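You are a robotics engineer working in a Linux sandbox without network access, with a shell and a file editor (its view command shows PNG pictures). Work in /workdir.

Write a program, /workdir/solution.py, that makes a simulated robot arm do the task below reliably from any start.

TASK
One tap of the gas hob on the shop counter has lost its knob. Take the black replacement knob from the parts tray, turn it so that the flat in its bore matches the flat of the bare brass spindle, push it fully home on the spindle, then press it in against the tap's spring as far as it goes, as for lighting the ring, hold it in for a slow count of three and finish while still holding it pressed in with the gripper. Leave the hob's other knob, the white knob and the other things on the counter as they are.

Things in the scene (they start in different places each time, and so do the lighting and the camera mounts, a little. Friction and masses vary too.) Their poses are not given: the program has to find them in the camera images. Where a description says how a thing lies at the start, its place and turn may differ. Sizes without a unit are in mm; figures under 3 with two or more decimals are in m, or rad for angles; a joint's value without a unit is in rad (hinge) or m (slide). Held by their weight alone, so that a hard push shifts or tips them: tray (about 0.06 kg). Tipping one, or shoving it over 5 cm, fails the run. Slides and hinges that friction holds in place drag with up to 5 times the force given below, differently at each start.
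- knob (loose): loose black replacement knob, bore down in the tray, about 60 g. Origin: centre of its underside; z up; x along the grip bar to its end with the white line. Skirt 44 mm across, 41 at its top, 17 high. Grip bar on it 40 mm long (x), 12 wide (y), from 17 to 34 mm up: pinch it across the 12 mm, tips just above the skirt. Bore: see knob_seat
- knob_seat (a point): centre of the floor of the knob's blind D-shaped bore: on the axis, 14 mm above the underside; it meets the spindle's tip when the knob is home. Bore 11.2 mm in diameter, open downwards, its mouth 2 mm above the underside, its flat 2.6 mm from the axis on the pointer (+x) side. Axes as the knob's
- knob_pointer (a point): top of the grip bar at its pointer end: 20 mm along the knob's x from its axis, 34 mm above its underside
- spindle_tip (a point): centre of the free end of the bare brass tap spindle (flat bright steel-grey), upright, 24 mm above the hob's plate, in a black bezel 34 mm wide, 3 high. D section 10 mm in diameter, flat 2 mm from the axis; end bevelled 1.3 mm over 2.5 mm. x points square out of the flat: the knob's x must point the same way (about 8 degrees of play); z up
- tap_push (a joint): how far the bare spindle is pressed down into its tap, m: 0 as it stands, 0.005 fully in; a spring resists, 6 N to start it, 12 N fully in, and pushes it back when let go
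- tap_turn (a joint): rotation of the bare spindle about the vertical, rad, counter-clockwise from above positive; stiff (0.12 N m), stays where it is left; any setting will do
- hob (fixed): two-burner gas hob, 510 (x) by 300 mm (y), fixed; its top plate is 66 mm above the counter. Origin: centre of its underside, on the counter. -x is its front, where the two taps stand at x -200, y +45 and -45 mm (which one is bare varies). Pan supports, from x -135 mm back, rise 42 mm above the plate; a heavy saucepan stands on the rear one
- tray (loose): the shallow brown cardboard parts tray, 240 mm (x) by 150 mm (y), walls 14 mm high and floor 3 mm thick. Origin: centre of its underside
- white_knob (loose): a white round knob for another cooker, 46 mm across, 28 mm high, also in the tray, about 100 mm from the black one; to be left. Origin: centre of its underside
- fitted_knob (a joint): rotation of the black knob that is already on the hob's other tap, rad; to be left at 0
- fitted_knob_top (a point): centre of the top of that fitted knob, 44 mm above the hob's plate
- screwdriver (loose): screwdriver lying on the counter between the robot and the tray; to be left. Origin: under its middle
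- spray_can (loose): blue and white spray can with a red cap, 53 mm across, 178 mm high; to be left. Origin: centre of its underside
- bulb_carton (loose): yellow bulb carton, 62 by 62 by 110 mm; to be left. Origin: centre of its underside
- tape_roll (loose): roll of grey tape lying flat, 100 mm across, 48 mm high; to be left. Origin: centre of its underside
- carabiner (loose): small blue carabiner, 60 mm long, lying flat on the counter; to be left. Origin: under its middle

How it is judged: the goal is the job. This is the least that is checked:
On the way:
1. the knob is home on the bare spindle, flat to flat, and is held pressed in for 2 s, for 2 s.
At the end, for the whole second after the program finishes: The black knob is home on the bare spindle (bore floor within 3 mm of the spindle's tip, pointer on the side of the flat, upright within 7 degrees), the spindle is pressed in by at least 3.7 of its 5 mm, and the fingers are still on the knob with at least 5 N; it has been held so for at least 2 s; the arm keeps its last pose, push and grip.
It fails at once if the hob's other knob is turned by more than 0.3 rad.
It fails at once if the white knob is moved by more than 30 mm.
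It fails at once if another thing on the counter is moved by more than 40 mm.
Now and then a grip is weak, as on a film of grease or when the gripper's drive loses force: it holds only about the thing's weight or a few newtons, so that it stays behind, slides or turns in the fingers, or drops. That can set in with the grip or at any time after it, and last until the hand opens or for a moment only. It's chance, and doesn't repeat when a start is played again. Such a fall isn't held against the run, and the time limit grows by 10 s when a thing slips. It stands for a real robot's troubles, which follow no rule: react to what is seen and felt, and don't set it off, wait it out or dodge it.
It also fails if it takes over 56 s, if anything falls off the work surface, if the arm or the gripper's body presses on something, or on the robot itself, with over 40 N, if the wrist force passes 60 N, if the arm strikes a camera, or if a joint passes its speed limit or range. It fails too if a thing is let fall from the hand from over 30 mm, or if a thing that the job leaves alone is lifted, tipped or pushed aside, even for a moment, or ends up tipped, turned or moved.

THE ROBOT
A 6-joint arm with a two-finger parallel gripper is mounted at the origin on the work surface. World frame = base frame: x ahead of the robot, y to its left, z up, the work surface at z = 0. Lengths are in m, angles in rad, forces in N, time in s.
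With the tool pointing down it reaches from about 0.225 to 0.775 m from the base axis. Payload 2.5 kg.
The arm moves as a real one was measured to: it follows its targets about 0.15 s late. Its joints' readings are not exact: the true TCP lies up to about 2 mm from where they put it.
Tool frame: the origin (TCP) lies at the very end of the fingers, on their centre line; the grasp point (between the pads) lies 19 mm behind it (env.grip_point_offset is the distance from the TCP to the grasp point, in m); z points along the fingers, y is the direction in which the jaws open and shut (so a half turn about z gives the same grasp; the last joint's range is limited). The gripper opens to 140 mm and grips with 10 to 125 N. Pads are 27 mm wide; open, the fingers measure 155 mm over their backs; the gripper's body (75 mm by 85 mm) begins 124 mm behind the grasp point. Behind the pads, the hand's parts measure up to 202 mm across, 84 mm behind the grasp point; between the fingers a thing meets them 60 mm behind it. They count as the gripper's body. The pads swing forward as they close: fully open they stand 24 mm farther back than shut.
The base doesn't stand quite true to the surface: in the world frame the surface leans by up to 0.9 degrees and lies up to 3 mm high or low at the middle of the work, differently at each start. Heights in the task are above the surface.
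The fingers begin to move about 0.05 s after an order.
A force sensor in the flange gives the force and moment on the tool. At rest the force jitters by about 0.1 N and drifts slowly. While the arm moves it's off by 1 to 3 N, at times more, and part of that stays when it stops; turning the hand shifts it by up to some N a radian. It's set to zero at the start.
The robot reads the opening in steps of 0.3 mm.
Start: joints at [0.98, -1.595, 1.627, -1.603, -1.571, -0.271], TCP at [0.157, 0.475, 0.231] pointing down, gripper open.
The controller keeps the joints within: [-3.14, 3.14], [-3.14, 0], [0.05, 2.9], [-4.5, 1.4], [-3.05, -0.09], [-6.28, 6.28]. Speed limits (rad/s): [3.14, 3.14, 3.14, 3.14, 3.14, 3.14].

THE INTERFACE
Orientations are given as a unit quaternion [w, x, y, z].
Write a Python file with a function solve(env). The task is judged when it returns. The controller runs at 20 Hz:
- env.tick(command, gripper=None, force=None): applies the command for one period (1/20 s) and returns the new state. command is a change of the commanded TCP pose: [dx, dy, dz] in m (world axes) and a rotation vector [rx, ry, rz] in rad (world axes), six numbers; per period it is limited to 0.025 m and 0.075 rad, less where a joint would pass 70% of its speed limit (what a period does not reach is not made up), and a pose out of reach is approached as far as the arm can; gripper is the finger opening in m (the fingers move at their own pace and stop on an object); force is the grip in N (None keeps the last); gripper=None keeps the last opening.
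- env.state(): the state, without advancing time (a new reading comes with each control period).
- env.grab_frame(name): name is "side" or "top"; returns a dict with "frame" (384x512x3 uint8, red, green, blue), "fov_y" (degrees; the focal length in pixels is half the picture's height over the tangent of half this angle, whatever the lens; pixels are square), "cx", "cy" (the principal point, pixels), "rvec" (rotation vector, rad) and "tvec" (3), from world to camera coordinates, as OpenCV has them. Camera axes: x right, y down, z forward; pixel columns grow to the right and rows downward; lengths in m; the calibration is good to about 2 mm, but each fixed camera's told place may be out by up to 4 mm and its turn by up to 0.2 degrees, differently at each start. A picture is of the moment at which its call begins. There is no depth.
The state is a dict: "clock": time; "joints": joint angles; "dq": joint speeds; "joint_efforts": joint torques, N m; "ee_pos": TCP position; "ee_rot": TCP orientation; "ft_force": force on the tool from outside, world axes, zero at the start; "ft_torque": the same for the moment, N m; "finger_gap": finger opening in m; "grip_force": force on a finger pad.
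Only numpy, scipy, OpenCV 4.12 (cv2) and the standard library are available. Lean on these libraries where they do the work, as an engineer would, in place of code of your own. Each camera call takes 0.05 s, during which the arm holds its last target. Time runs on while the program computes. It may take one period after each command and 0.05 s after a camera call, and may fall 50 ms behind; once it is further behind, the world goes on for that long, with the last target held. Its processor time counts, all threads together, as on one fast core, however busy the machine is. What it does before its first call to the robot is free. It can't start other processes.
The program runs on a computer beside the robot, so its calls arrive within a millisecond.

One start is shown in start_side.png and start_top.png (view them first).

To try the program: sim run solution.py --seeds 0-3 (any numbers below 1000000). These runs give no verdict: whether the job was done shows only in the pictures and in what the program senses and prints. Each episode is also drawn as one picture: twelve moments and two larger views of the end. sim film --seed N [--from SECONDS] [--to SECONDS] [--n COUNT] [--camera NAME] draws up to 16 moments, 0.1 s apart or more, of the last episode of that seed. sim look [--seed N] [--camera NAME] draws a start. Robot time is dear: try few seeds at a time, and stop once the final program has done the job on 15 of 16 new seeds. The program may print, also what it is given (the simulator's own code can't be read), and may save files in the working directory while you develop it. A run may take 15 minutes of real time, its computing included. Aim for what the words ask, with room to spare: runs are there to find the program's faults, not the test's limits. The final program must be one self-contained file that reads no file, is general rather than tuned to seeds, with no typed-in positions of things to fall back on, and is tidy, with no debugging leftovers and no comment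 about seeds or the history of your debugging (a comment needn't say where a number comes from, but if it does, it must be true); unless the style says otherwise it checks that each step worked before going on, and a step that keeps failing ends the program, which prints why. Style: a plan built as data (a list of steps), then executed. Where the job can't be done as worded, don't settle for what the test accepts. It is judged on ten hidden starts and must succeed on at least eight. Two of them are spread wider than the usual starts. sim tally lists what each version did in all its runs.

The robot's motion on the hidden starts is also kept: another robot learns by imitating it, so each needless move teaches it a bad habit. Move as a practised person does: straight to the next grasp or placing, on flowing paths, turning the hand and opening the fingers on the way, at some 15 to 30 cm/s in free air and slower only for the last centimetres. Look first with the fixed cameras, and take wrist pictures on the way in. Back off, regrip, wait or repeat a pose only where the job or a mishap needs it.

View /workdir/start_side.png

View /workdir/start_top.png

```bash
cd /workdir; ls -la; sim --help; sim run --help; sim look --help; sim film --help; python3 -V; nproc
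```

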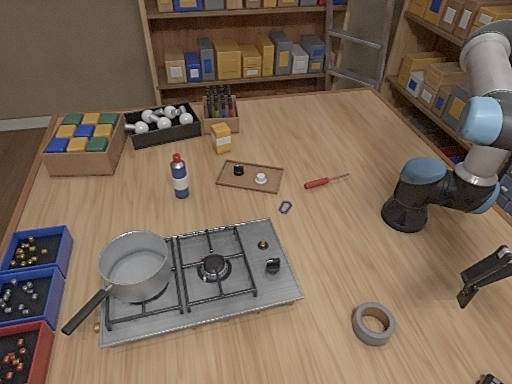

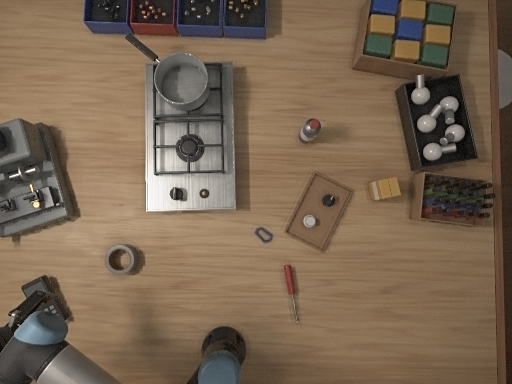

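```text
total 584
drwxr-xr-x  3 agent agent   4096 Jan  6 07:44 .
drwxr-xr-x 23 root  root    4096 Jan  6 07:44 ..
drwxr-xr-x  2 agent agent   4096 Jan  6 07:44 pics
-rw-r--r--  1 agent agent 313981 Jan  1  1970 start_side.png
-rw-r--r--  1 agent agent 268898 Jan  1  1970 start_top.png
usage: sim [-h] {run,look,film,tally} ...

positional arguments:
  {run,look,film,tally}

options:
  -h, --help            show this help message and exit
usage: sim run [-h] [--seeds SEEDS] [--film] program

positional arguments:
  program

options:
  -h, --help     show this help message and exit
  --seeds SEEDS
  --film
usage: sim look [-h] [--seed SEED] [--camera CAMERA]

options:
  -h, --help       show this help message and exit
  --seed SEED
  --camera CAMERA
usage: sim film [-h] [--seed SEED] [--from START] [--to STOP] [--n N]
                [--camera CAMERA]

options:
  -h, --help       show this help message and exit
  --seed SEED
  --from START
  --to STOP
  --n N
  --camera CAMERA
Python 3.13.15
4
```

```bash
cd /workdir; ls pics; cat > grab.py <<'E'
import numpy as np, pickle, time
def solve(env):
    s=env.state(); print(s, env.grip_point_offset)
    print([a for a in dir(env) if not a.startswith('_')])
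    D={'state':s}
    for n in ('top','side'):
        D[n]=[env.grab_frame(n) for i in range(8)]
        print({k:v for k,v in D[n][0].items() if k!='frame'})
    import os
    os.makedirs('data',exist_ok=True)
    k=len(os.listdir('data'))
    pickle.dump(D,open(f'data/s{k}.pkl','wb'))
E
time sim run grab.py --seeds 0-1; ls data pics; sim tally
```

```text
seed 0: ran (2.1 s)
  peaks (forces smoothed over 0.04 s; joint_speed as a share of its limit): {'wrist_N': 0.02, 'joint_speed': 0.0}
  printed:
    {'clock': 0.0, 'joints': array([ 0.979692, -1.5945  ,  1.6272  , -1.6035  , -1.5708  , -0.271308]), 'dq': array([ 2.96849293e-04, -1.33245951e-04, -5.21979582e-05, -5.12706208e-04,
           -6.55150366e-04, -1.73968557e-04]), 'joint_efforts': array([-2.54986016e-03, -2.29772835e+01, -2.36926811e+01, -2.63391896e+00,
           -3.73848384e-03,  3.03071637e-03]), 'ee_pos': array([0.15718872, 0.47465794, 0.23119886]), 'ee_rot': array([1.08560549e-06, 8.10670470e-01, 5.85502681e-01, 2.35959289e-06]), 'ft_force': array([0., 0., 0.]), 'ft_torque': array([-5.87876022e-05, -8.27160344e-04,  5.00357894e-04]), 'grip_force': 0.0, 'finger_gap': 0.140014} 0.0188
    ['Unreachable', 'grab_frame', 'grip_point_offset', 'state', 'tick']
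    {'fov_y': 56.75958765663848, 'cx': 256.54893459492524, 'cy': 191.71476414628728, 'rvec': array([ 2.16092967, -2.17443035,  0.10142447]), 'tvec': array([-0.09789289,  0.5605569 ,  1.1787153 ])}
    {'fov_y': 57.58973921939516, 'cx': 250.1573229956578, 'cy': 195.71446821577524, 'rvec': array([ 0.26609168,  2.78487782, -1.20838404]), 'tvec': array([0.56311527, 0.06799136, 1.21873058])}
seed 1: ran (2.1 s)
  peaks (forces smoothed over 0.04 s; joint_speed as a share of its limit): {'wrist_N': 0.02, 'joint_speed': 0.0}
  printed:
    {'clock': 0.0, 'joints': array([ 0.979704, -1.5945  ,  1.6272  , -1.6035  , -1.5708  , -0.271296]), 'dq': array([ 3.13523588e-05,  2.88683683e-05,  4.79721474e-06, -3.63280107e-04,
            1.09042390e-03,  6.46046587e-04]), 'joint_efforts': array([-3.50799522e-01, -2.23671919e+01, -2.37257854e+01, -2.66031454e+00,
           -4.96792417e-03,  7.05576733e-03]), 'ee_pos': array([0.15718302, 0.47465983, 0.23119886]), 'ee_rot': array([1.08557717e-06, 8.10670470e-01, 5.85502681e-01, 2.35960591e-06]), 'ft_force': array([0., 0., 0.]), 'ft_torque': array([0.00958726, 0.00639114, 0.00361258]), 'grip_force': 0.0, 'finger_gap': 0.140014} 0.0188
    ['Unreachable', 'grab_frame', 'grip_point_offset', 'state', 'tick']
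    {'fov_y': 56.75958765663848, 'cx': 256.54893459492524, 'cy': 191.71476414628728, 'rvec': array([ 2.15010785, -2.19396851,  0.10542676]), 'tvec': array([-0.07740328,  0.56046039,  1.20081849])}
    {'fov_y': 57.58973921939516, 'cx': 250.1573229956578, 'cy': 195.71446821577524, 'rvec': array([ 0.32529854,  2.78162299, -1.21695945]), 'tvec': array([0.55854497, 0.03580204, 1.24268148])}
2 run
data:
s0.pkl
s1.pkl

pics:
version 1, grab.py: 2 runs, on seeds 0-1; peak wrist force 0 N, highest fall 0 mm, largest shift of a thing to be left alone 0 mm
The program as it stands hasn't run.

real	0m8.348s
user	0m0.034s
sys	0m0.008s
```

```bash
cd /workdir; cat > tools.py <<'E'
import numpy as np, cv2, pickle
def load(k): return pickle.load(open(f'data/s{k}.pkl','rb'))
def K(c):
    f=192/np.tan(np.radians(c['fov_y'])/2); return np.array([[f,0,c['cx']],[0,f,c['cy']],[0,0,1]])
def pos(c):
    R=cv2.Rodrigues(np.array(c['rvec']))[0]; return -R.T@c['tvec']
def save(n,im): cv2.imwrite(n,np.clip(im,0,255).astype(np.uint8)[...,::-1])
E
python3 -c "
from tools import *
for k in (0,1):
  D=load(k)
  for n in ('top','side'):
    F=np.array([c['frame'] for c in D[n]],float)
    print(n,pos(D[n][0]),K(D[n][0])[0,0],F.std(0).mean(),np.ptp([c['tvec'] for c in D[n]],axis=0))
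  save(f'a{k}.png',np.vstack([cv2.resize(D[n][0]['frame'],None,fx=2,fy=2,interpolation=cv2.INTER_CUBIC) for n in ('top','side')]))
"
```

View /workdir/a0.png

View /workdir/a1.png

```text
top [ 0.44046387 -0.08692706  1.24920272] 355.3960862316076 1.4168146810057374 [0. 0. 0.]
side [0.74288803 0.73750691 0.8727614 ] 349.320791785626 2.2050314319475453 [0. 0. 0.]
top [ 0.44029972 -0.10802327  1.22786153] 355.3960862316076 1.4053465911769767 [0. 0. 0.]
side [0.73273914 0.71500566 0.8711407 ] 349.320791785626 2.2144317572582057 [0. 0. 0.]
```

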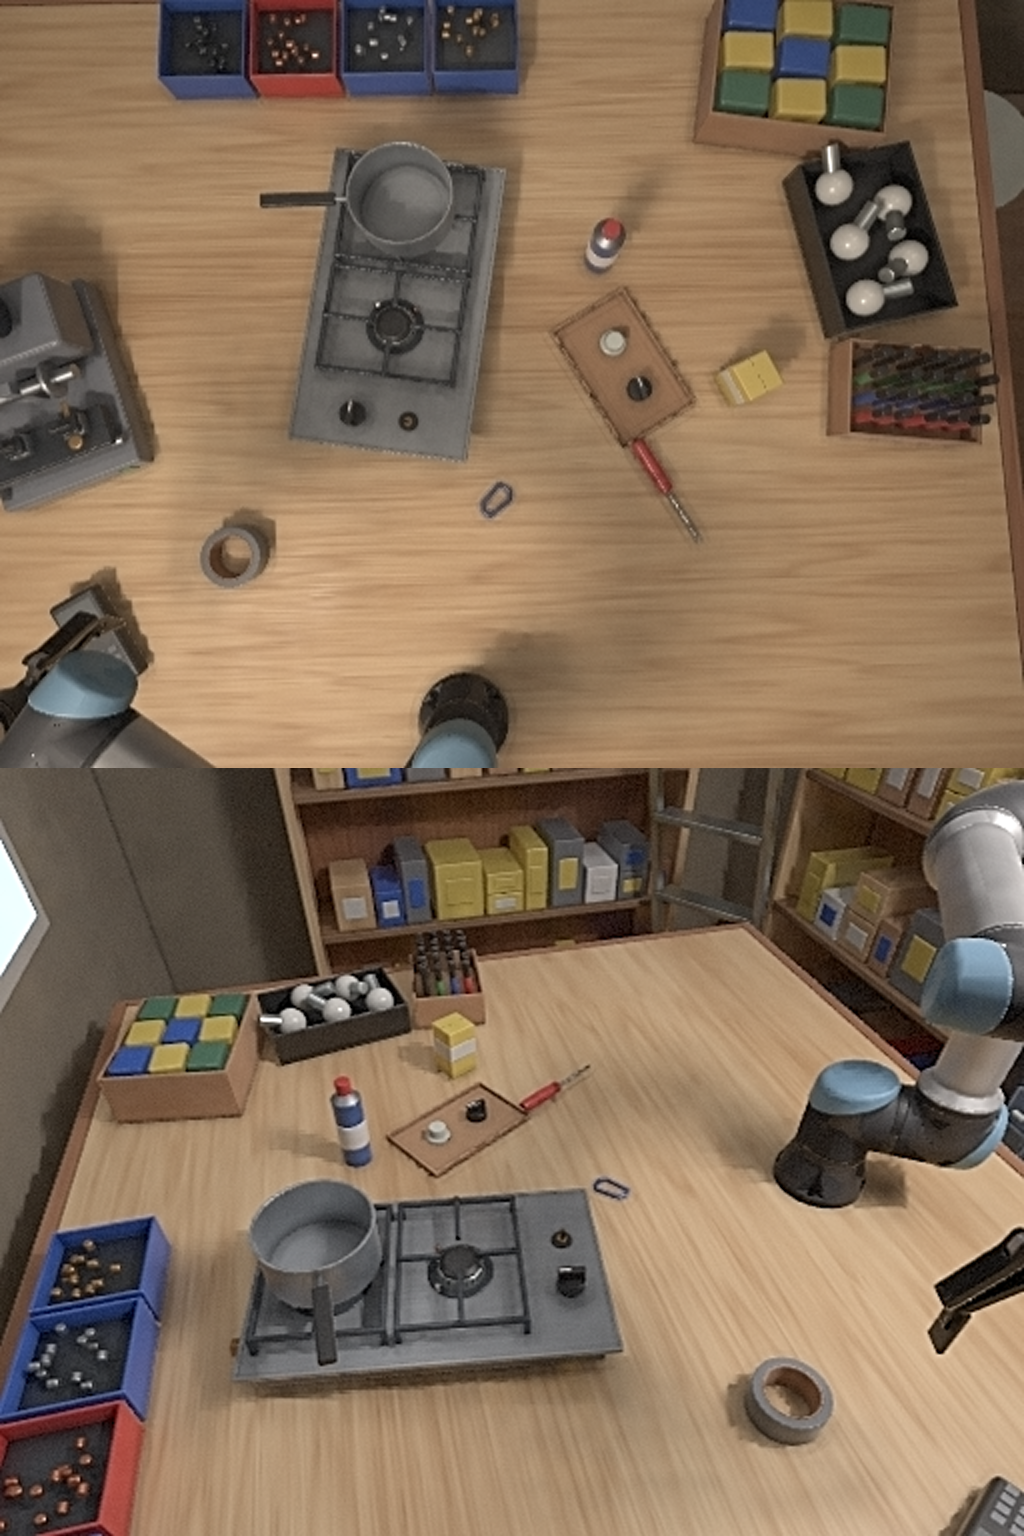

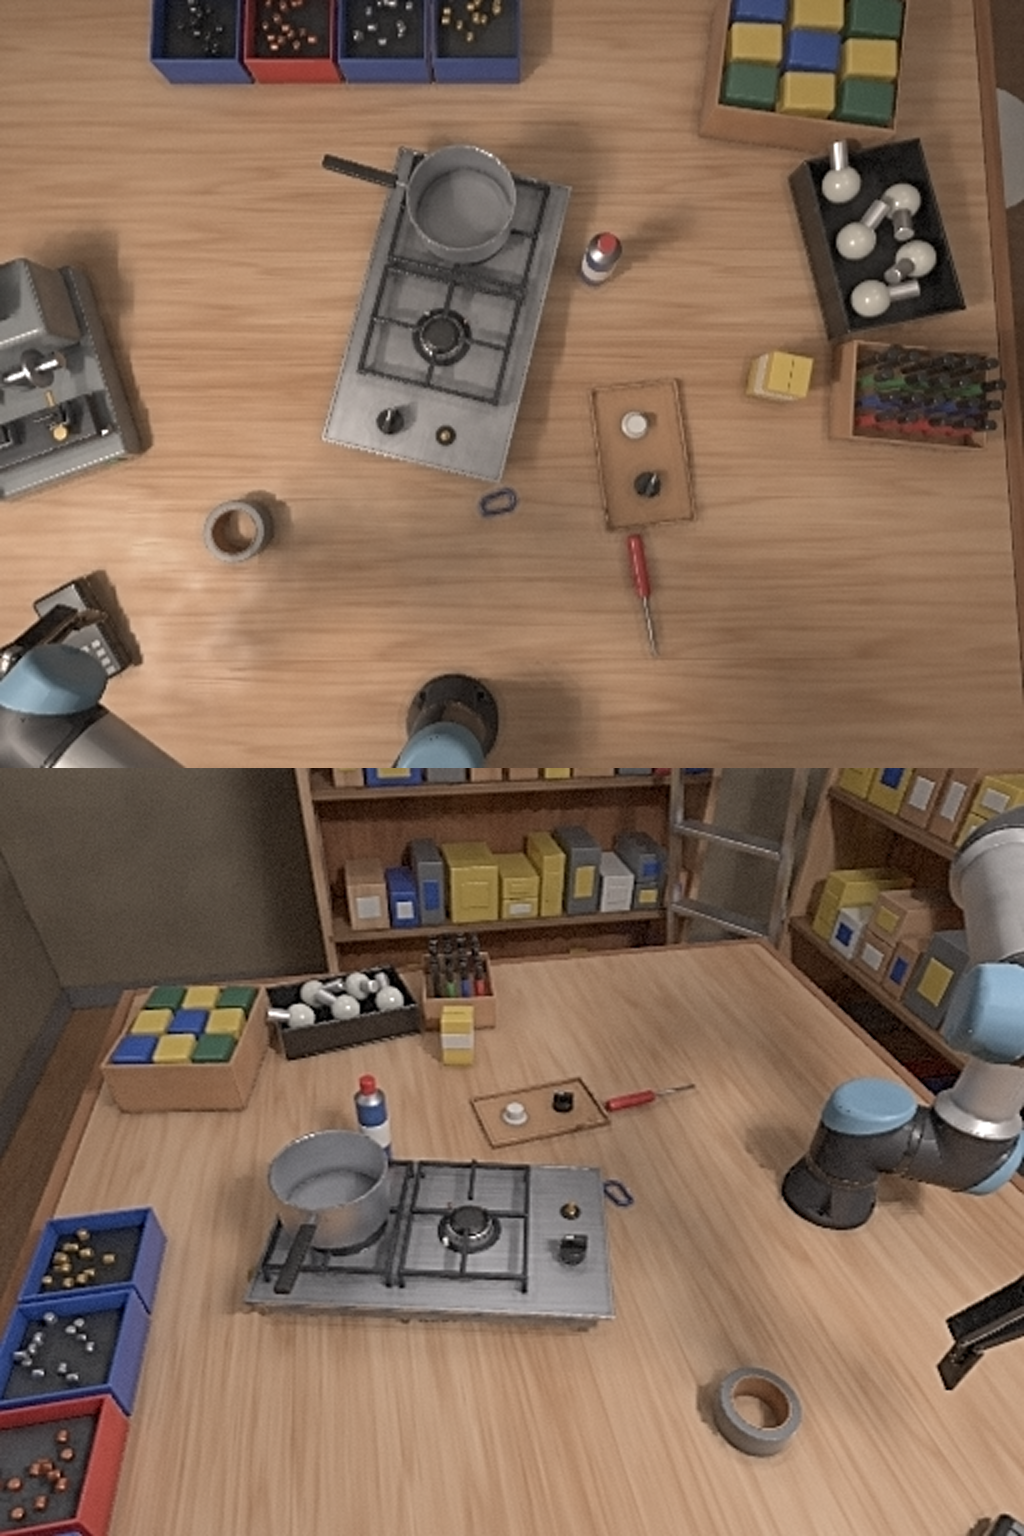

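```bash
cd /workdir; sed -i 's/^    s=env.state(); print.*/    s=env.state()/; /print/d; s/range(8)/range(6)/' grab.py; sim run grab.py --seeds 2-13 | tail -3; sim look --seed 0; sim look --seed 0 --camera wrist; ls -la pics data; python3 -c "
from tools import *
T=[load(k)['top'][0]['frame'] for k in range(2,14)]
save('a.png',np.vstack([np.hstack(T[i*3:i*3+3]) for i in range(4)]))"
```

View /workdir/a.png

```text
seed 13: ran (1.9 s)
  peaks (forces smoothed over 0.04 s; joint_speed as a share of its limit): {'wrist_N': 0.02, 'joint_speed': 0.0}
12 run
picture: /workdir/pics/look_1.png
data:
total 101440
drwxr-xr-x 2 agent agent    4096 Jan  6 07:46 .
drwxr-xr-x 4 agent agent    4096 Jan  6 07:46 ..
-rw-r--r-- 1 agent agent 9441177 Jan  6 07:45 s0.pkl
-rw-r--r-- 1 agent agent 9441177 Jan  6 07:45 s1.pkl
-rw-r--r-- 1 agent agent 7081085 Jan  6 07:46 s10.pkl
-rw-r--r-- 1 agent agent 7081085 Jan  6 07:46 s11.pkl
-rw-r--r-- 1 agent agent 7081085 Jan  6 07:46 s12.pkl
-rw-r--r-- 1 agent agent 7081085 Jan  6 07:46 s13.pkl
-rw-r--r-- 1 agent agent 7081085 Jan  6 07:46 s2.pkl
-rw-r--r-- 1 agent agent 7081085 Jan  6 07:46 s3.pkl
-rw-r--r-- 1 agent agent 7081085 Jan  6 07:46 s4.pkl
-rw-r--r-- 1 agent agent 7081085 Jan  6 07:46 s5.pkl
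-rw-r--r-- 1 agent agent 7081085 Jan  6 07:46 s6.pkl
-rw-r--r-- 1 agent agent 7081085 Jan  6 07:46 s7.pkl
-rw-r--r-- 1 agent agent 7081085 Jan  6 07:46 s8.pkl
-rw-r--r-- 1 agent agent 7081085 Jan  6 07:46 s9.pkl

pics:
total 316
drwxr-xr-x 2 agent agent   4096 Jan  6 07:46 .
drwxr-xr-x 4 agent agent   4096 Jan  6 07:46 ..
-rw-r--r-- 1 agent agent 312779 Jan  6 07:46 look_1.png
refused: cameras: side, top
```

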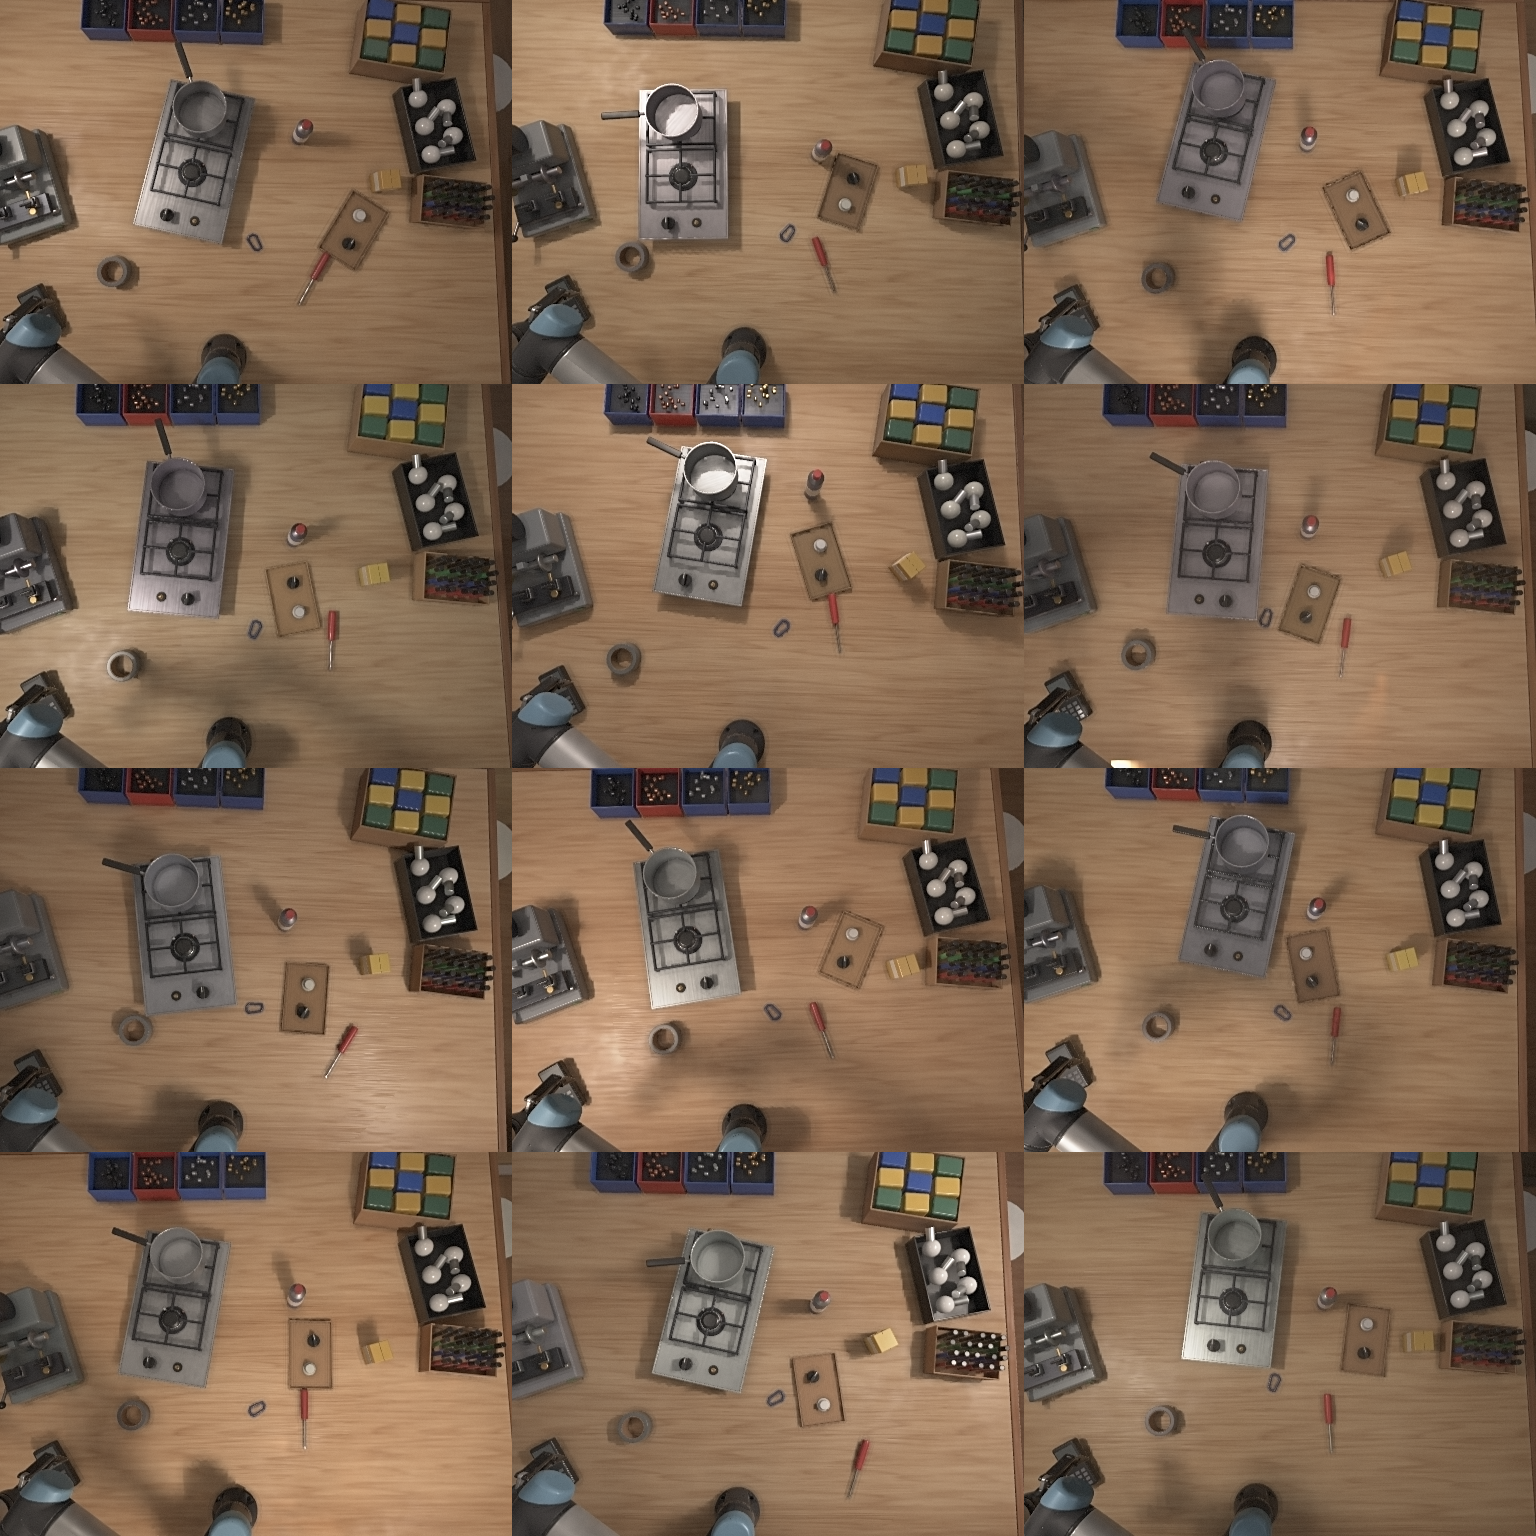

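```bash
cd /workdir; cat >> tools.py <<'E'
PX={0:((204,210),(319,194)),1:((222,217),(324,242)),2:((195,221),(348,243)),3:((184,222),(341,178)),4:((192,198),(338,224)),5:((161,212),(293,198)),6:((201,200),(309,191)),7:((177,215),(281,233)),8:((176,227),(303,244)),9:((169,220),(331,194)),10:((214,188),(292,214)),11:((177,214),(313,186)),12:((200,218),(300,224)),13:((218,196),(340,203))}
def back(c,uv,z):
    R=cv2.Rodrigues(np.array(c['rvec']))[0]; d=R.T@np.linalg.solve(K(c),[*uv,1]); o=pos(c); return o+d*(z-o[2])/d[2]
def proj(c,P): return cv2.projectPoints(np.array(P,float).reshape(-1,3),c['rvec'],c['tvec'],K(c),None)[0].reshape(-1,2)
def crop(im,uv,r=12,s=10,interp=cv2.INTER_NEAREST):
    u,v=np.round(uv).astype(int); return cv2.resize(im[v-r:v+r,u-r:u+r],None,fx=s,fy=s,interpolation=interp)
E
python3 -c "
from tools import *
rows=[]
for k in range(14):
  D=load(k); t=D['top'][0]; s=D['side'][0]
  T=np.mean([c['frame'] for c in D['top']],0);S=np.mean([c['frame'] for c in D['side']],0)
  a=back(t,PX[k][0],.075); b=back(t,PX[k][1],.02); print(k,a.round(3),b.round(3))
  rows.append(np.hstack([crop(T,PX[k][0],10,10),crop(S,proj(s,a)[0],10,10),crop(T,PX[k][1],10,10),crop(S,proj(s,b)[0],10,10)])*1.3)
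save('a.png',np.hstack([np.vstack(rows[:7]),np.vstack(rows[7:])]))"
```

View /workdir/a.png

```text
0 [0.497 0.086 0.075] [ 0.547 -0.305  0.02 ]
1 [0.474 0.011 0.075] [ 0.389 -0.327  0.02 ]
2 [0.456 0.1   0.075] [ 0.39  -0.419  0.02 ]
3 [0.428 0.163 0.075] [ 0.593 -0.365  0.02 ]
4 [0.535 0.134 0.075] [ 0.456 -0.364  0.02 ]
5 [0.482 0.215 0.075] [ 0.526 -0.224  0.02 ]
6 [0.518 0.104 0.075] [ 0.563 -0.256  0.02 ]
7 [0.48  0.157 0.075] [ 0.423 -0.188  0.02 ]
8 [0.43  0.153 0.075] [ 0.381 -0.271  0.02 ]
9 [0.475 0.197 0.075] [ 0.552 -0.354  0.02 ]
10 [0.541 0.037 0.075] [ 0.46  -0.231  0.02 ]
11 [0.48  0.186 0.075] [ 0.577 -0.276  0.02 ]
12 [0.465 0.086 0.075] [ 0.448 -0.249  0.02 ]
13 [0.537 0.039 0.075] [ 0.512 -0.378  0.02 ]
```

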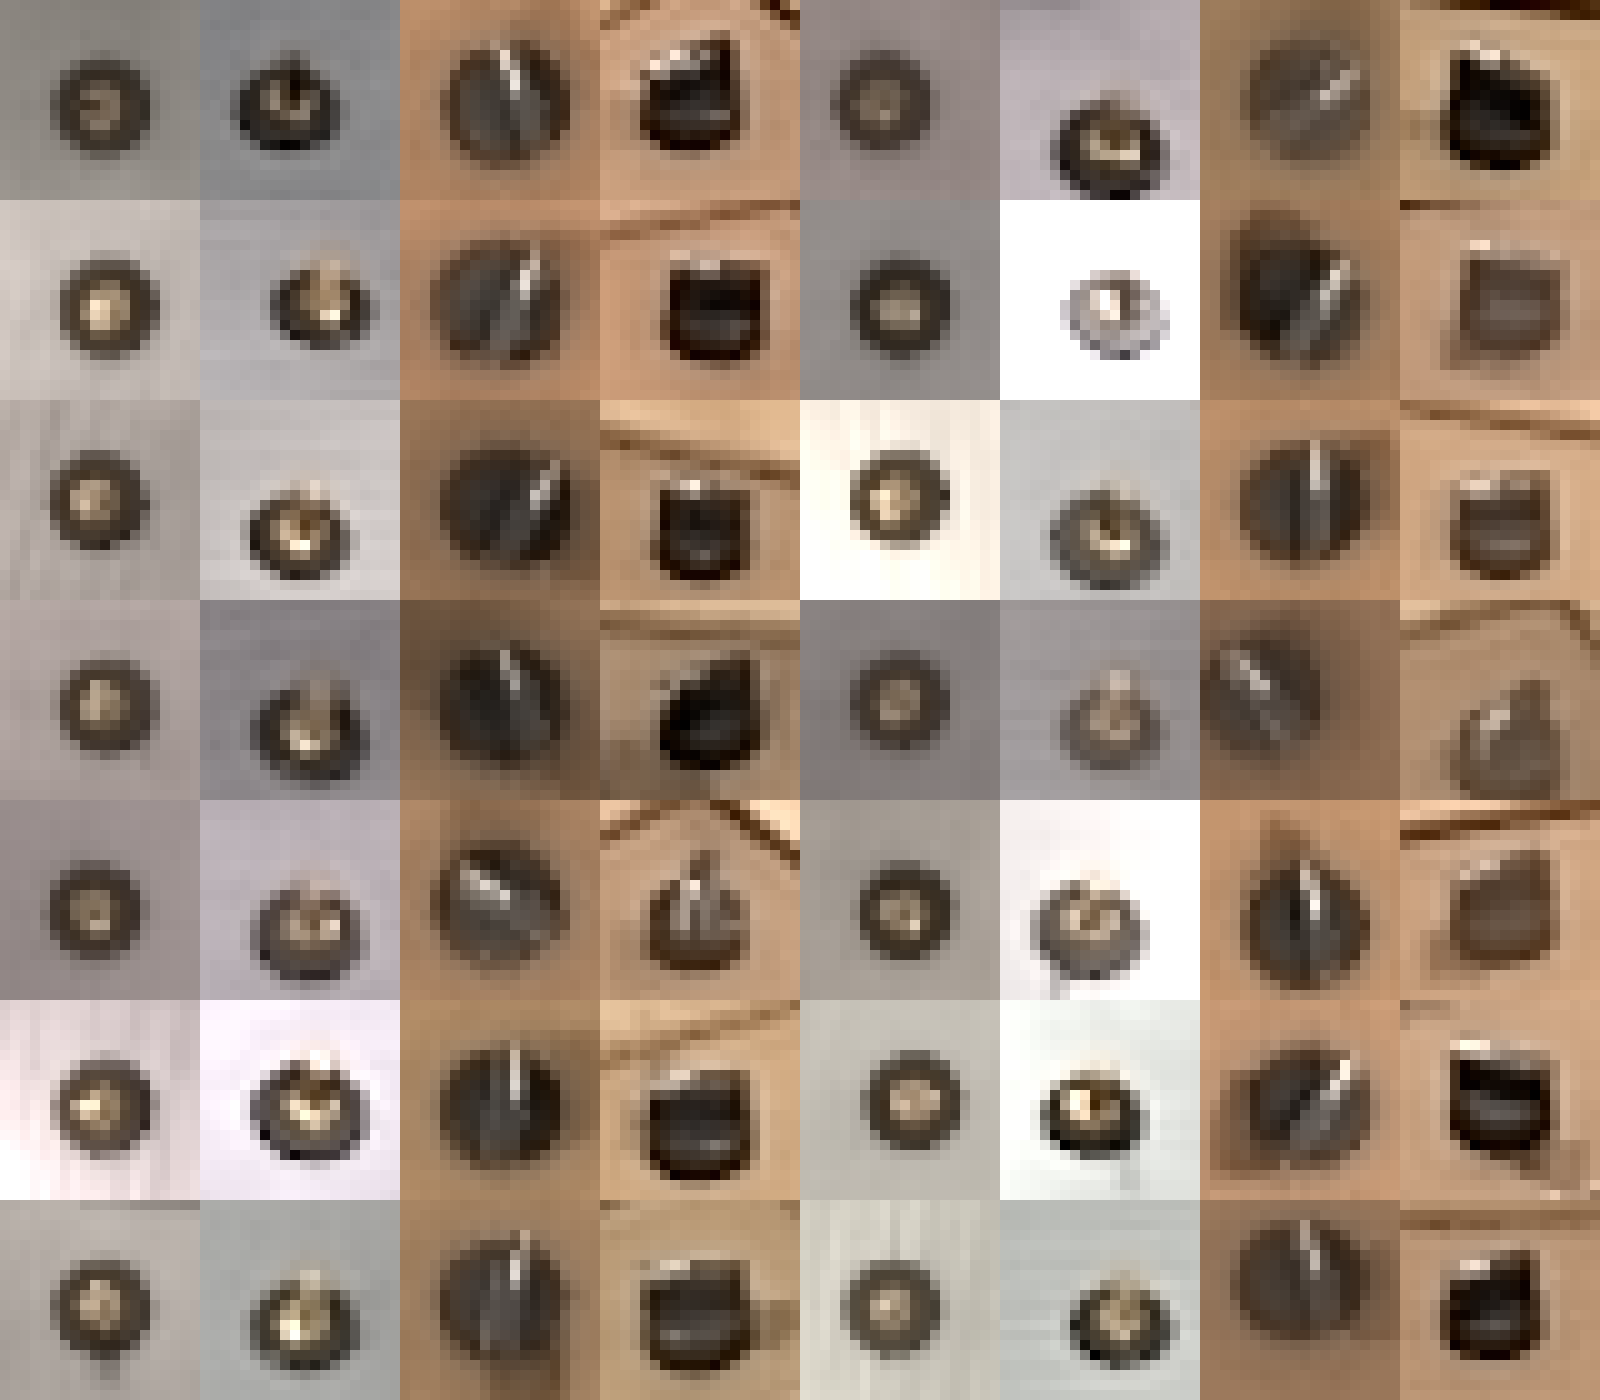

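```bash
cd /workdir; sim run grab.py --seeds 14 --film | tail -4; ls pics; python3 -c "
from tools import *
rows=[]
for k in range(15):
  D=load(k); t=D['top'][0]; T=t['frame'].astype(float)
  red=cv2.GaussianBlur((T[...,0]-2*T[...,1]+T[...,2])/(T.sum(2)+30),(0,0),1.5); red[:60]=0; red[175:]=0; red[:,380:]=0
  v,u=np.unravel_index(red.argmax(),red.shape); c=back(t,(u,v),.178)
  if k<14: print(k,c.round(3),red.max().round(2),np.linalg.norm(c[:2]-back(t,PX[k][1],.02)[:2]).round(3))
"
```

```text
seed 14: ran (1.9 s)
  peaks (forces smoothed over 0.04 s; joint_speed as a share of its limit): {'wrist_N': 0.04, 'joint_speed': 0.0}
1 run
look_1.png
0 [ 0.783 -0.246  0.178] 0.23 0.243
1 [ 0.759 -0.244  0.178] 0.24 0.379
2 [ 0.76  -0.249  0.178] 0.22 0.406
3 [ 0.672 -0.245  0.178] 0.23 0.144
4 [ 0.739 -0.169  0.178] 0.21 0.344
5 [ 0.675 -0.232  0.178] 0.23 0.149
6 [ 0.857 -0.221  0.178] 0.2 0.296
7 [ 0.72  -0.194  0.178] 0.19 0.297
8 [ 0.686 -0.202  0.178] 0.21 0.313
9 [ 0.699 -0.225  0.178] 0.21 0.195
10 [ 0.705 -0.219  0.178] 0.22 0.245
11 [ 0.71  -0.209  0.178] 0.19 0.149
12 [ 0.69  -0.265  0.178] 0.2 0.243
13 [ 0.7   -0.243  0.178] 0.21 0.232
```

```bash
cd /workdir; cat > vis.py <<'E'
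import cv2
import numpy as np
from scipy.optimize import least_squares
from scipy.spatial.transform import Rotation

cv2.setNumThreads(1)

PLATE_Z, TRAY_FLOOR = 0.066, 0.003
TAP_SPACING = 0.090
BEZEL_R, BEZEL_H = 0.017, 0.003
SPINDLE_H = 0.024
SKIRT_R, SKIRT_TOP_R, SKIRT_H = 0.022, 0.0205, 0.017
BAR_L, BAR_W, KNOB_H = 0.040, 0.012, 0.034
CAN_R, CAN_H = 0.0265, 0.178
REACH = (0.225, 0.775)


def unit(angle):
    return np.array([np.cos(angle), np.sin(angle), 0.0])


def up(height):
    return np.array([0.0, 0.0, height])


def wrap(angle):
    return (angle + np.pi) % (2 * np.pi) - np.pi


class View:
    """A picture (the mean of the given frames) with its camera model."""

    def __init__(self, frames):
        f = frames[0]
        self.rgb = np.mean([g["frame"] for g in frames], axis=0, dtype=np.float32)
        self.focal = self.rgb.shape[0] / 2 / np.tan(np.radians(f["fov_y"]) / 2)
        self.centre = np.array([f["cx"], f["cy"]])
        self.rot = Rotation.from_rotvec(np.array(f["rvec"])).as_matrix()
        self.pos = -self.rot.T @ np.array(f["tvec"])

    def project(self, points):
        c = (np.asarray(points) - self.pos) @ self.rot.T
        return self.focal * c[..., :2] / c[..., 2:] + self.centre

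    def at_height(self, point, z):
        """The point at height z on the line of sight through the given point."""
        ray = point - self.pos
        return self.pos + ray * (z - self.pos[2]) / ray[2]

    def plan(self, z, step=0.0025):
        """The work area at height z resampled as a plan: its colours and their places."""
        x, y = np.meshgrid(np.arange(0.1, 1.0, step), np.arange(-0.7, 0.7, step), indexing="ij")
        places = np.dstack([x, y, np.full_like(x, z)])
        uv = self.project(places).astype(np.float32)
        return cv2.remap(self.rgb, uv, None, cv2.INTER_LINEAR, borderMode=cv2.BORDER_REPLICATE), places


def ring(inner, outer, step=0.0025):
    n = int(outer / step)
    r = np.hypot(*np.mgrid[-n:n + 1, -n:n + 1]) * step
    return ((r >= inner) & (r <= outer)).astype(np.uint8)


def ring_mean(image, inner, outer):
    kernel = ring(inner, outer).astype(np.float32)
    return cv2.filter2D(image, -1, kernel / kernel.sum())


def peaks(score, places, count, floor):
    """Indices of the strongest local maxima within the arm's reach."""
    radius = np.hypot(places[..., 0], places[..., 1])
    good = (score >= cv2.dilate(score, np.ones((13, 13), np.uint8))) & (score > floor)
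    found = np.argwhere(good & (radius > REACH[0]) & (radius < REACH[1] + 0.03))
    return sorted(map(tuple, found), key=lambda i: -score[i])[:count]


def shade_and_warmth(rgb):
    total = rgb.sum(axis=2) + 15
    return np.log(total), (rgb[..., 0] - rgb[..., 2]) / total


def find_taps(top):
    """Rough places of the bare tap's bezel and of the fitted knob: two dark discs on bare steel."""
    rgb, places = top.plan(PLATE_Z + BEZEL_H)
    shade, warmth = shade_and_warmth(rgb)
    steel = ring_mean(np.abs(warmth), 0.030, 0.036) < 0.09
    rim = cv2.dilate(shade, ring(0.011, 0.014))
    bezel = (cv2.erode(shade, ring(0.021, 0.024)) - rim) * steel
    disc = (cv2.erode(shade, ring(0.033, 0.036)) - ring_mean(shade, 0, 0.019)) * steel
    brass = ring_mean(shade, 0, 0.006) - ring_mean(shade, 0.011, 0.014)
    best, pair = 0, None
    for i in peaks(bezel, places, 12, 0.05):
        for j in peaks(disc, places, 12, 0.05):
            knob = top.at_height(places[j], PLATE_Z + SKIRT_H)
            score = bezel[i] + disc[j] + brass[i]
            if abs(np.linalg.norm((knob - places[i])[:2]) - TAP_SPACING) < 0.010 and score > best:
                best, pair = score, (places[i], knob)
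    return pair


def find_can(top):
    """Place of the spray can's red cap, the only tall thing near the knob's way; None if unseen."""
    rgb, places = top.plan(CAN_H)
    red = (rgb[..., 0] - 2 * rgb[..., 1] + rgb[..., 2]) / (rgb.sum(axis=2) + 30)
    score = ring_mean(red, 0, 0.010) - cv2.dilate(red, ring(0.025, 0.028))
    i = np.unravel_index(score.argmax(), score.shape)
    return places[i] if score[i] > 0.08 else None


def disc(radius, z, n=24):
    a = np.arange(n) * 2 * np.pi / n
    return np.c_[radius * np.cos(a), radius * np.sin(a), np.full(n, z)]


def slab(x0, x1, width, *heights):
    return np.array([[x, y, z] for x in (x0, x1) for y in (-width / 2, width / 2) for z in heights])


KNOB_PARTS = [
    np.vstack([disc(SKIRT_R, 0), disc(SKIRT_TOP_R, SKIRT_H)]),
    disc(SKIRT_TOP_R, SKIRT_H),
    slab(-BAR_L / 2, BAR_L / 2, BAR_W, SKIRT_H, KNOB_H),
    slab(-BAR_L / 2, BAR_L / 2, BAR_W, KNOB_H),
    slab(0.003, BAR_L / 2, 0.003, KNOB_H),
]


class Patch:
    """The pixels round a place, to which convex parts of unknown colours are fitted."""

    def __init__(self, view, place, half):
        self.view = view
        u, v = np.round(view.project(place)).astype(int)
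        us, vs = np.meshgrid(np.arange(u - half, u + half + 1), np.arange(v - half, v + half + 1))
        self.uv = np.c_[us.ravel(), vs.ravel()].astype(float)
        self.rgb = view.rgb[vs.ravel().clip(0, view.rgb.shape[0] - 1), us.ravel().clip(0, view.rgb.shape[1] - 1)]
        self.ramp = np.c_[np.ones(len(self.uv)), (self.uv - [u, v]) / half]

    def outside(self, points):
        """Signed distance of each pixel from the outline of a convex part, in pixels."""
        uv = self.view.project(points)
        hull = uv[cv2.convexHull(uv.astype(np.float32), returnPoints=False)[:, 0]]
        edge = np.roll(hull, -1, axis=0) - hull
        normal = edge[:, ::-1] * [1, -1] / np.linalg.norm(edge, axis=1, keepdims=True)
        return (self.uv @ normal.T - (hull * normal).sum(axis=1)).max(axis=1)

    def layers(self, parts):
        free, shares = np.ones(len(self.uv)), []
        for points in parts[::-1]:
            cover = 0.5 - 0.5 * np.tanh(self.outside(points) / 0.45)
            shares.insert(0, free * cover)
            free = free * (1 - cover)
        return np.column_stack(shares + [free[:, None] * self.ramp])

    def explain(self, parts, weight):
        a = self.layers(parts) * weight[:, None]
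        b = self.rgb * weight[:, None]
        colours = np.linalg.solve(a.T @ a + 1e-4 * np.eye(a.shape[1]), a.T @ b)
        return (a @ colours - b).ravel(), colours


def knob_parts(place, yaw):
    turn = Rotation.from_rotvec(up(yaw)).as_matrix()
    return [part @ turn.T + place for part in KNOB_PARTS]


def fit_knob(view, place, yaw=None):
    """Fit the standing knob's outline and white line. Returns place, yaw, colours of its parts."""
    patch = Patch(view, place + up(SKIRT_H), 12)
    weight = np.ones(len(patch.uv))

    def line_brightness(angle):
        colours = patch.explain(knob_parts(place, angle), weight)[1]
        return colours[4].mean() - colours[3].mean()

    def misfit(q):
        return patch.explain(knob_parts(place + [q[0] / 1000, q[1] / 1000, 0], q[2] / 10), weight)[0]

    if yaw is None:
        yaw = max(np.radians(np.arange(0, 360, 15)), key=line_brightness)
    q = np.array([0, 0, yaw * 10])
    for margin in (2.5, 1.5):
        parts = knob_parts(place + [q[0] / 1000, q[1] / 1000, 0], q[2] / 10)
        weight = (np.minimum(patch.outside(parts[0]), patch.outside(parts[2])) < margin) * 1.0
        q = least_squares(misfit, q, xtol=1e-2, ftol=1e-3, max_nfev=8).x
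    place, yaw = place + [q[0] / 1000, q[1] / 1000, 0], q[2] / 10
    r, colours = patch.explain(knob_parts(place, yaw), weight)
    return place, wrap(yaw), colours, np.sqrt((r**2).sum()/weight.sum()/3)


def find_knob(top):
    rgb, places = top.plan(TRAY_FLOOR + SKIRT_H / 2)
    shade, warmth = shade_and_warmth(rgb)
    dark = ring_mean(shade, 0.028, 0.036) - ring_mean(shade, 0, 0.019)
    grey = cv2.erode(warmth, ring(0.033, 0.036)) - ring_mean(warmth, 0, 0.019)
    score = np.minimum(dark, 8 * grey)
    return [(places[i] - up(SKIRT_H / 2), score[i], dark[i], grey[i]) for i in peaks(score, places, 3, 0.0)]
E
cat > t1.py <<'E'
from tools import *
import vis,time
from vis import *
np.set_printoptions(precision=4,suppress=True,linewidth=160)
for k in range(15):
    D=load(k); t0=time.process_time(); top=View(D['top'][:2]); side=View(D['side'][:2])
    taps=find_taps(top); can=find_can(top); c=find_knob(top); t1=time.process_time()
    p,y,col,r=fit_knob(top,c[0][0]); ps,ys,cols,rs=fit_knob(side,p,y)
    print(k,taps,can,'\n   ',[np.round(x[1:],2) for x in c],p,np.degrees(y).round(),col.mean(1)[:6].round(),round(r,1),'| side',((ps-p)*1e3).round(1),np.degrees(ys).round(),round(t1-t0,2),round(time.process_time()-t1,2))
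E
python3 t1.py
```

```text
0 (array([0.4975, 0.0875, 0.069 ]), array([0.5116, 0.1744, 0.083 ])) [ 0.7825 -0.245   0.178 ] 
    [array([0.56, 0.61, 0.07], dtype=float32), array([0.05, 0.18, 0.01], dtype=float32), array([0.01, 0.04, 0.  ], dtype=float32)] [ 0.5478 -0.3081  0.003 ] 20.0 [ 47.  44.  35.  57. 200.  97.] 8.7 | side [ 2.2 -9.1  0. ] 36.0 0.11 0.08
1 (array([0.4725, 0.01  , 0.069 ]), array([0.4968, 0.0876, 0.083 ])) [ 0.7575 -0.245   0.178 ] 
    [array([0.59, 0.59, 0.07], dtype=float32), array([0.02, 0.02, 0.03], dtype=float32), array([0.02, 0.17, 0.  ], dtype=float32)] [ 0.3883 -0.3271  0.003 ] -24.0 [ 56.  48.  33.  62. 175.  96.] 9.9 | side [-4.8 -1.   0. ] -23.0 0.11 0.05
2 (array([0.4575, 0.105 , 0.069 ]), array([0.472 , 0.1843, 0.083 ])) [ 0.7575 -0.25    0.178 ] 
    [array([0.5 , 0.66, 0.06], dtype=float32), array([0.  , 0.15, 0.  ], dtype=float32), array([0., 0., 0.], dtype=float32)] [ 0.3887 -0.4222  0.003 ] -30.0 [ 43.  30.  30.  47. 151.  78.] 8.8 | side [4.8 9.6 0. ] -22.0 0.09 0.05
3 (array([0.4275, 0.1625, 0.069 ]), array([0.4201, 0.2459, 0.083 ])) [ 0.67  -0.245  0.178] 
    [array([0.49, 0.61, 0.06], dtype=float32), array([0.11, 0.11, 0.02], dtype=float32), array([0.09, 0.16, 0.01], dtype=float32)] [ 0.5932 -0.3666  0.003 ] 21.0 [ 42.  30.  23.  46. 129.  69.] 7.4 | side [-1.   0.9  0. ] 32.0 0.09 0.05
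4 (array([0.5325, 0.1375, 0.069 ]), array([0.5487, 0.2237, 0.083 ])) [ 0.7375 -0.17    0.178 ] 
    [array([0.47, 0.5 , 0.06], dtype=float32), array([0.09, 0.13, 0.01], dtype=float32), array([0.01, 0.01, 0.  ], dtype=float32)] [ 0.4564 -0.3636  0.003 ] 58.0 [ 50.  45.  59.  63. 174.  93.] 10.6 | side [ 4.1 -1.1  0. ] 64.0 0.1 0.05
5 None [ 0.675  -0.2325  0.178 ] 
    [array([0.38, 0.71, 0.05], dtype=float32), array([0.07, 0.17, 0.01], dtype=float32)] [ 0.5245 -0.2236  0.003 ] -9.0 [ 62.  28.  74.  46. 174.  94.] 8.9 | side [3.2 0.4 0. ] -4.0 0.09 0.05
6 (array([0.5175, 0.105 , 0.069 ]), array([0.5237, 0.1888, 0.083 ])) [ 0.855 -0.22   0.178] 
    [array([0.52, 0.54, 0.06], dtype=float32), array([0.06, 0.2 , 0.01], dtype=float32), array([0.02, 0.02, 0.  ], dtype=float32)] [ 0.5655 -0.2556  0.003 ] -12.0 [ 49.  41.  64.  54. 171.  86.] 9.3 | side [2.5 0.6 0. ] -14.0 0.09 0.06
7 (array([0.48 , 0.165, 0.069]), array([0.4725, 0.0778, 0.083 ])) [ 0.72   -0.1925  0.178 ] 
    [array([0.38, 0.38, 0.05], dtype=float32)] [ 0.4233 -0.1902  0.003 ] -51.0 [ 57.  54.  52.  65. 153.  87.] 6.5 | side [-0.1 -0.3  0. ] -57.0 0.09 0.04
8 (array([0.43 , 0.155, 0.069]), array([0.4427, 0.0707, 0.083 ])) [ 0.685 -0.2    0.178] 
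    [array([0.46, 0.46, 0.06], dtype=float32), array([0.04, 0.2 , 0.01], dtype=float32), array([0.04, 0.04, 0.  ], dtype=float32)] [ 0.3803 -0.272   0.003 ] -33.0 [ 32.  39.  12.  66. 167.  90.] 11.5 | side [0.3 2.7 0. ] -23.0 0.1 0.07
9 (array([0.4775, 0.2   , 0.069 ]), array([0.4944, 0.1028, 0.083 ])) [ 0.7   -0.225  0.178] 
    [array([0.41, 0.67, 0.05], dtype=float32), array([0.07, 0.07, 0.02], dtype=float32), array([0.05, 0.17, 0.01], dtype=float32)] [ 0.5531 -0.3551  0.003 ] -2.0 [ 59.  41.  32.  57. 194.  99.] 9.8 | side [-0.2  7.   0. ] 11.0 0.09 0.07
10 (array([0.5425, 0.04  , 0.069 ]), array([0.5615, 0.1273, 0.083 ])) [ 0.7025 -0.2175  0.178 ] 
    [array([0.33, 0.33, 0.05], dtype=float32), array([0.04, 0.18, 0.  ], dtype=float32)] [ 0.4632 -0.2167  0.003 ] 42.0 [ 49.  45.  66.  59. 153.  71.] 7.6 | side [-1.2  4.3  0. ] 39.0 0.09 0.06
11 (array([0.4775, 0.1875, 0.069 ]), array([0.4942, 0.2781, 0.083 ])) [ 0.7125 -0.21    0.178 ] 
    [array([0.43, 0.74, 0.05], dtype=float32), array([0.06, 0.14, 0.01], dtype=float32), array([0.01, 0.01, 0.  ], dtype=float32)] [ 0.5688 -0.2775  0.003 ] 9.0 [ 60.  44.  21.  56. 207. 103.] 10.5 | side [ 8.3 -2.   0. ] 12.0 0.1 0.06
12 (array([0.465, 0.085, 0.069]), array([0.4819, 0.177 , 0.083 ])) [ 0.6925 -0.265   0.178 ] 
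    [array([0.43, 0.6 , 0.05], dtype=float32), array([0.08, 0.16, 0.01], dtype=float32), array([0.07, 0.08, 0.01], dtype=float32)] [ 0.447  -0.2521  0.003 ] -33.0 [ 50.  48.  23.  67. 212. 109.] 13.0 | side [ 2.  -6.6  0. ] -34.0 0.09 0.05
13 (array([0.5375, 0.0425, 0.069 ]), array([0.5466, 0.1224, 0.083 ])) [ 0.7   -0.245  0.178] 
    [array([0.27, 0.53, 0.03], dtype=float32), array([0.03, 0.14, 0.  ], dtype=float32)] [ 0.5205 -0.3794  0.003 ] 15.0 [ 47.  42.  39.  55. 151.  85.] 6.5 | side [-4.6 -3.   0. ] 10.0 0.1 0.05
14 (array([0.4975, 0.1075, 0.069 ]), array([0.4697, 0.1991, 0.083 ])) [ 0.6675 -0.2475  0.178 ] 
    [array([0.45, 0.56, 0.06], dtype=float32), array([0.13, 0.16, 0.02], dtype=float32), array([0.12, 0.17, 0.02], dtype=float32)] [ 0.4515 -0.177   0.003 ] -20.0 [ 53.  44.  22.  52. 170.  90.] 8.5 | side [ 3.9 -3.7  0. ] -20.0 0.09 0.05
```

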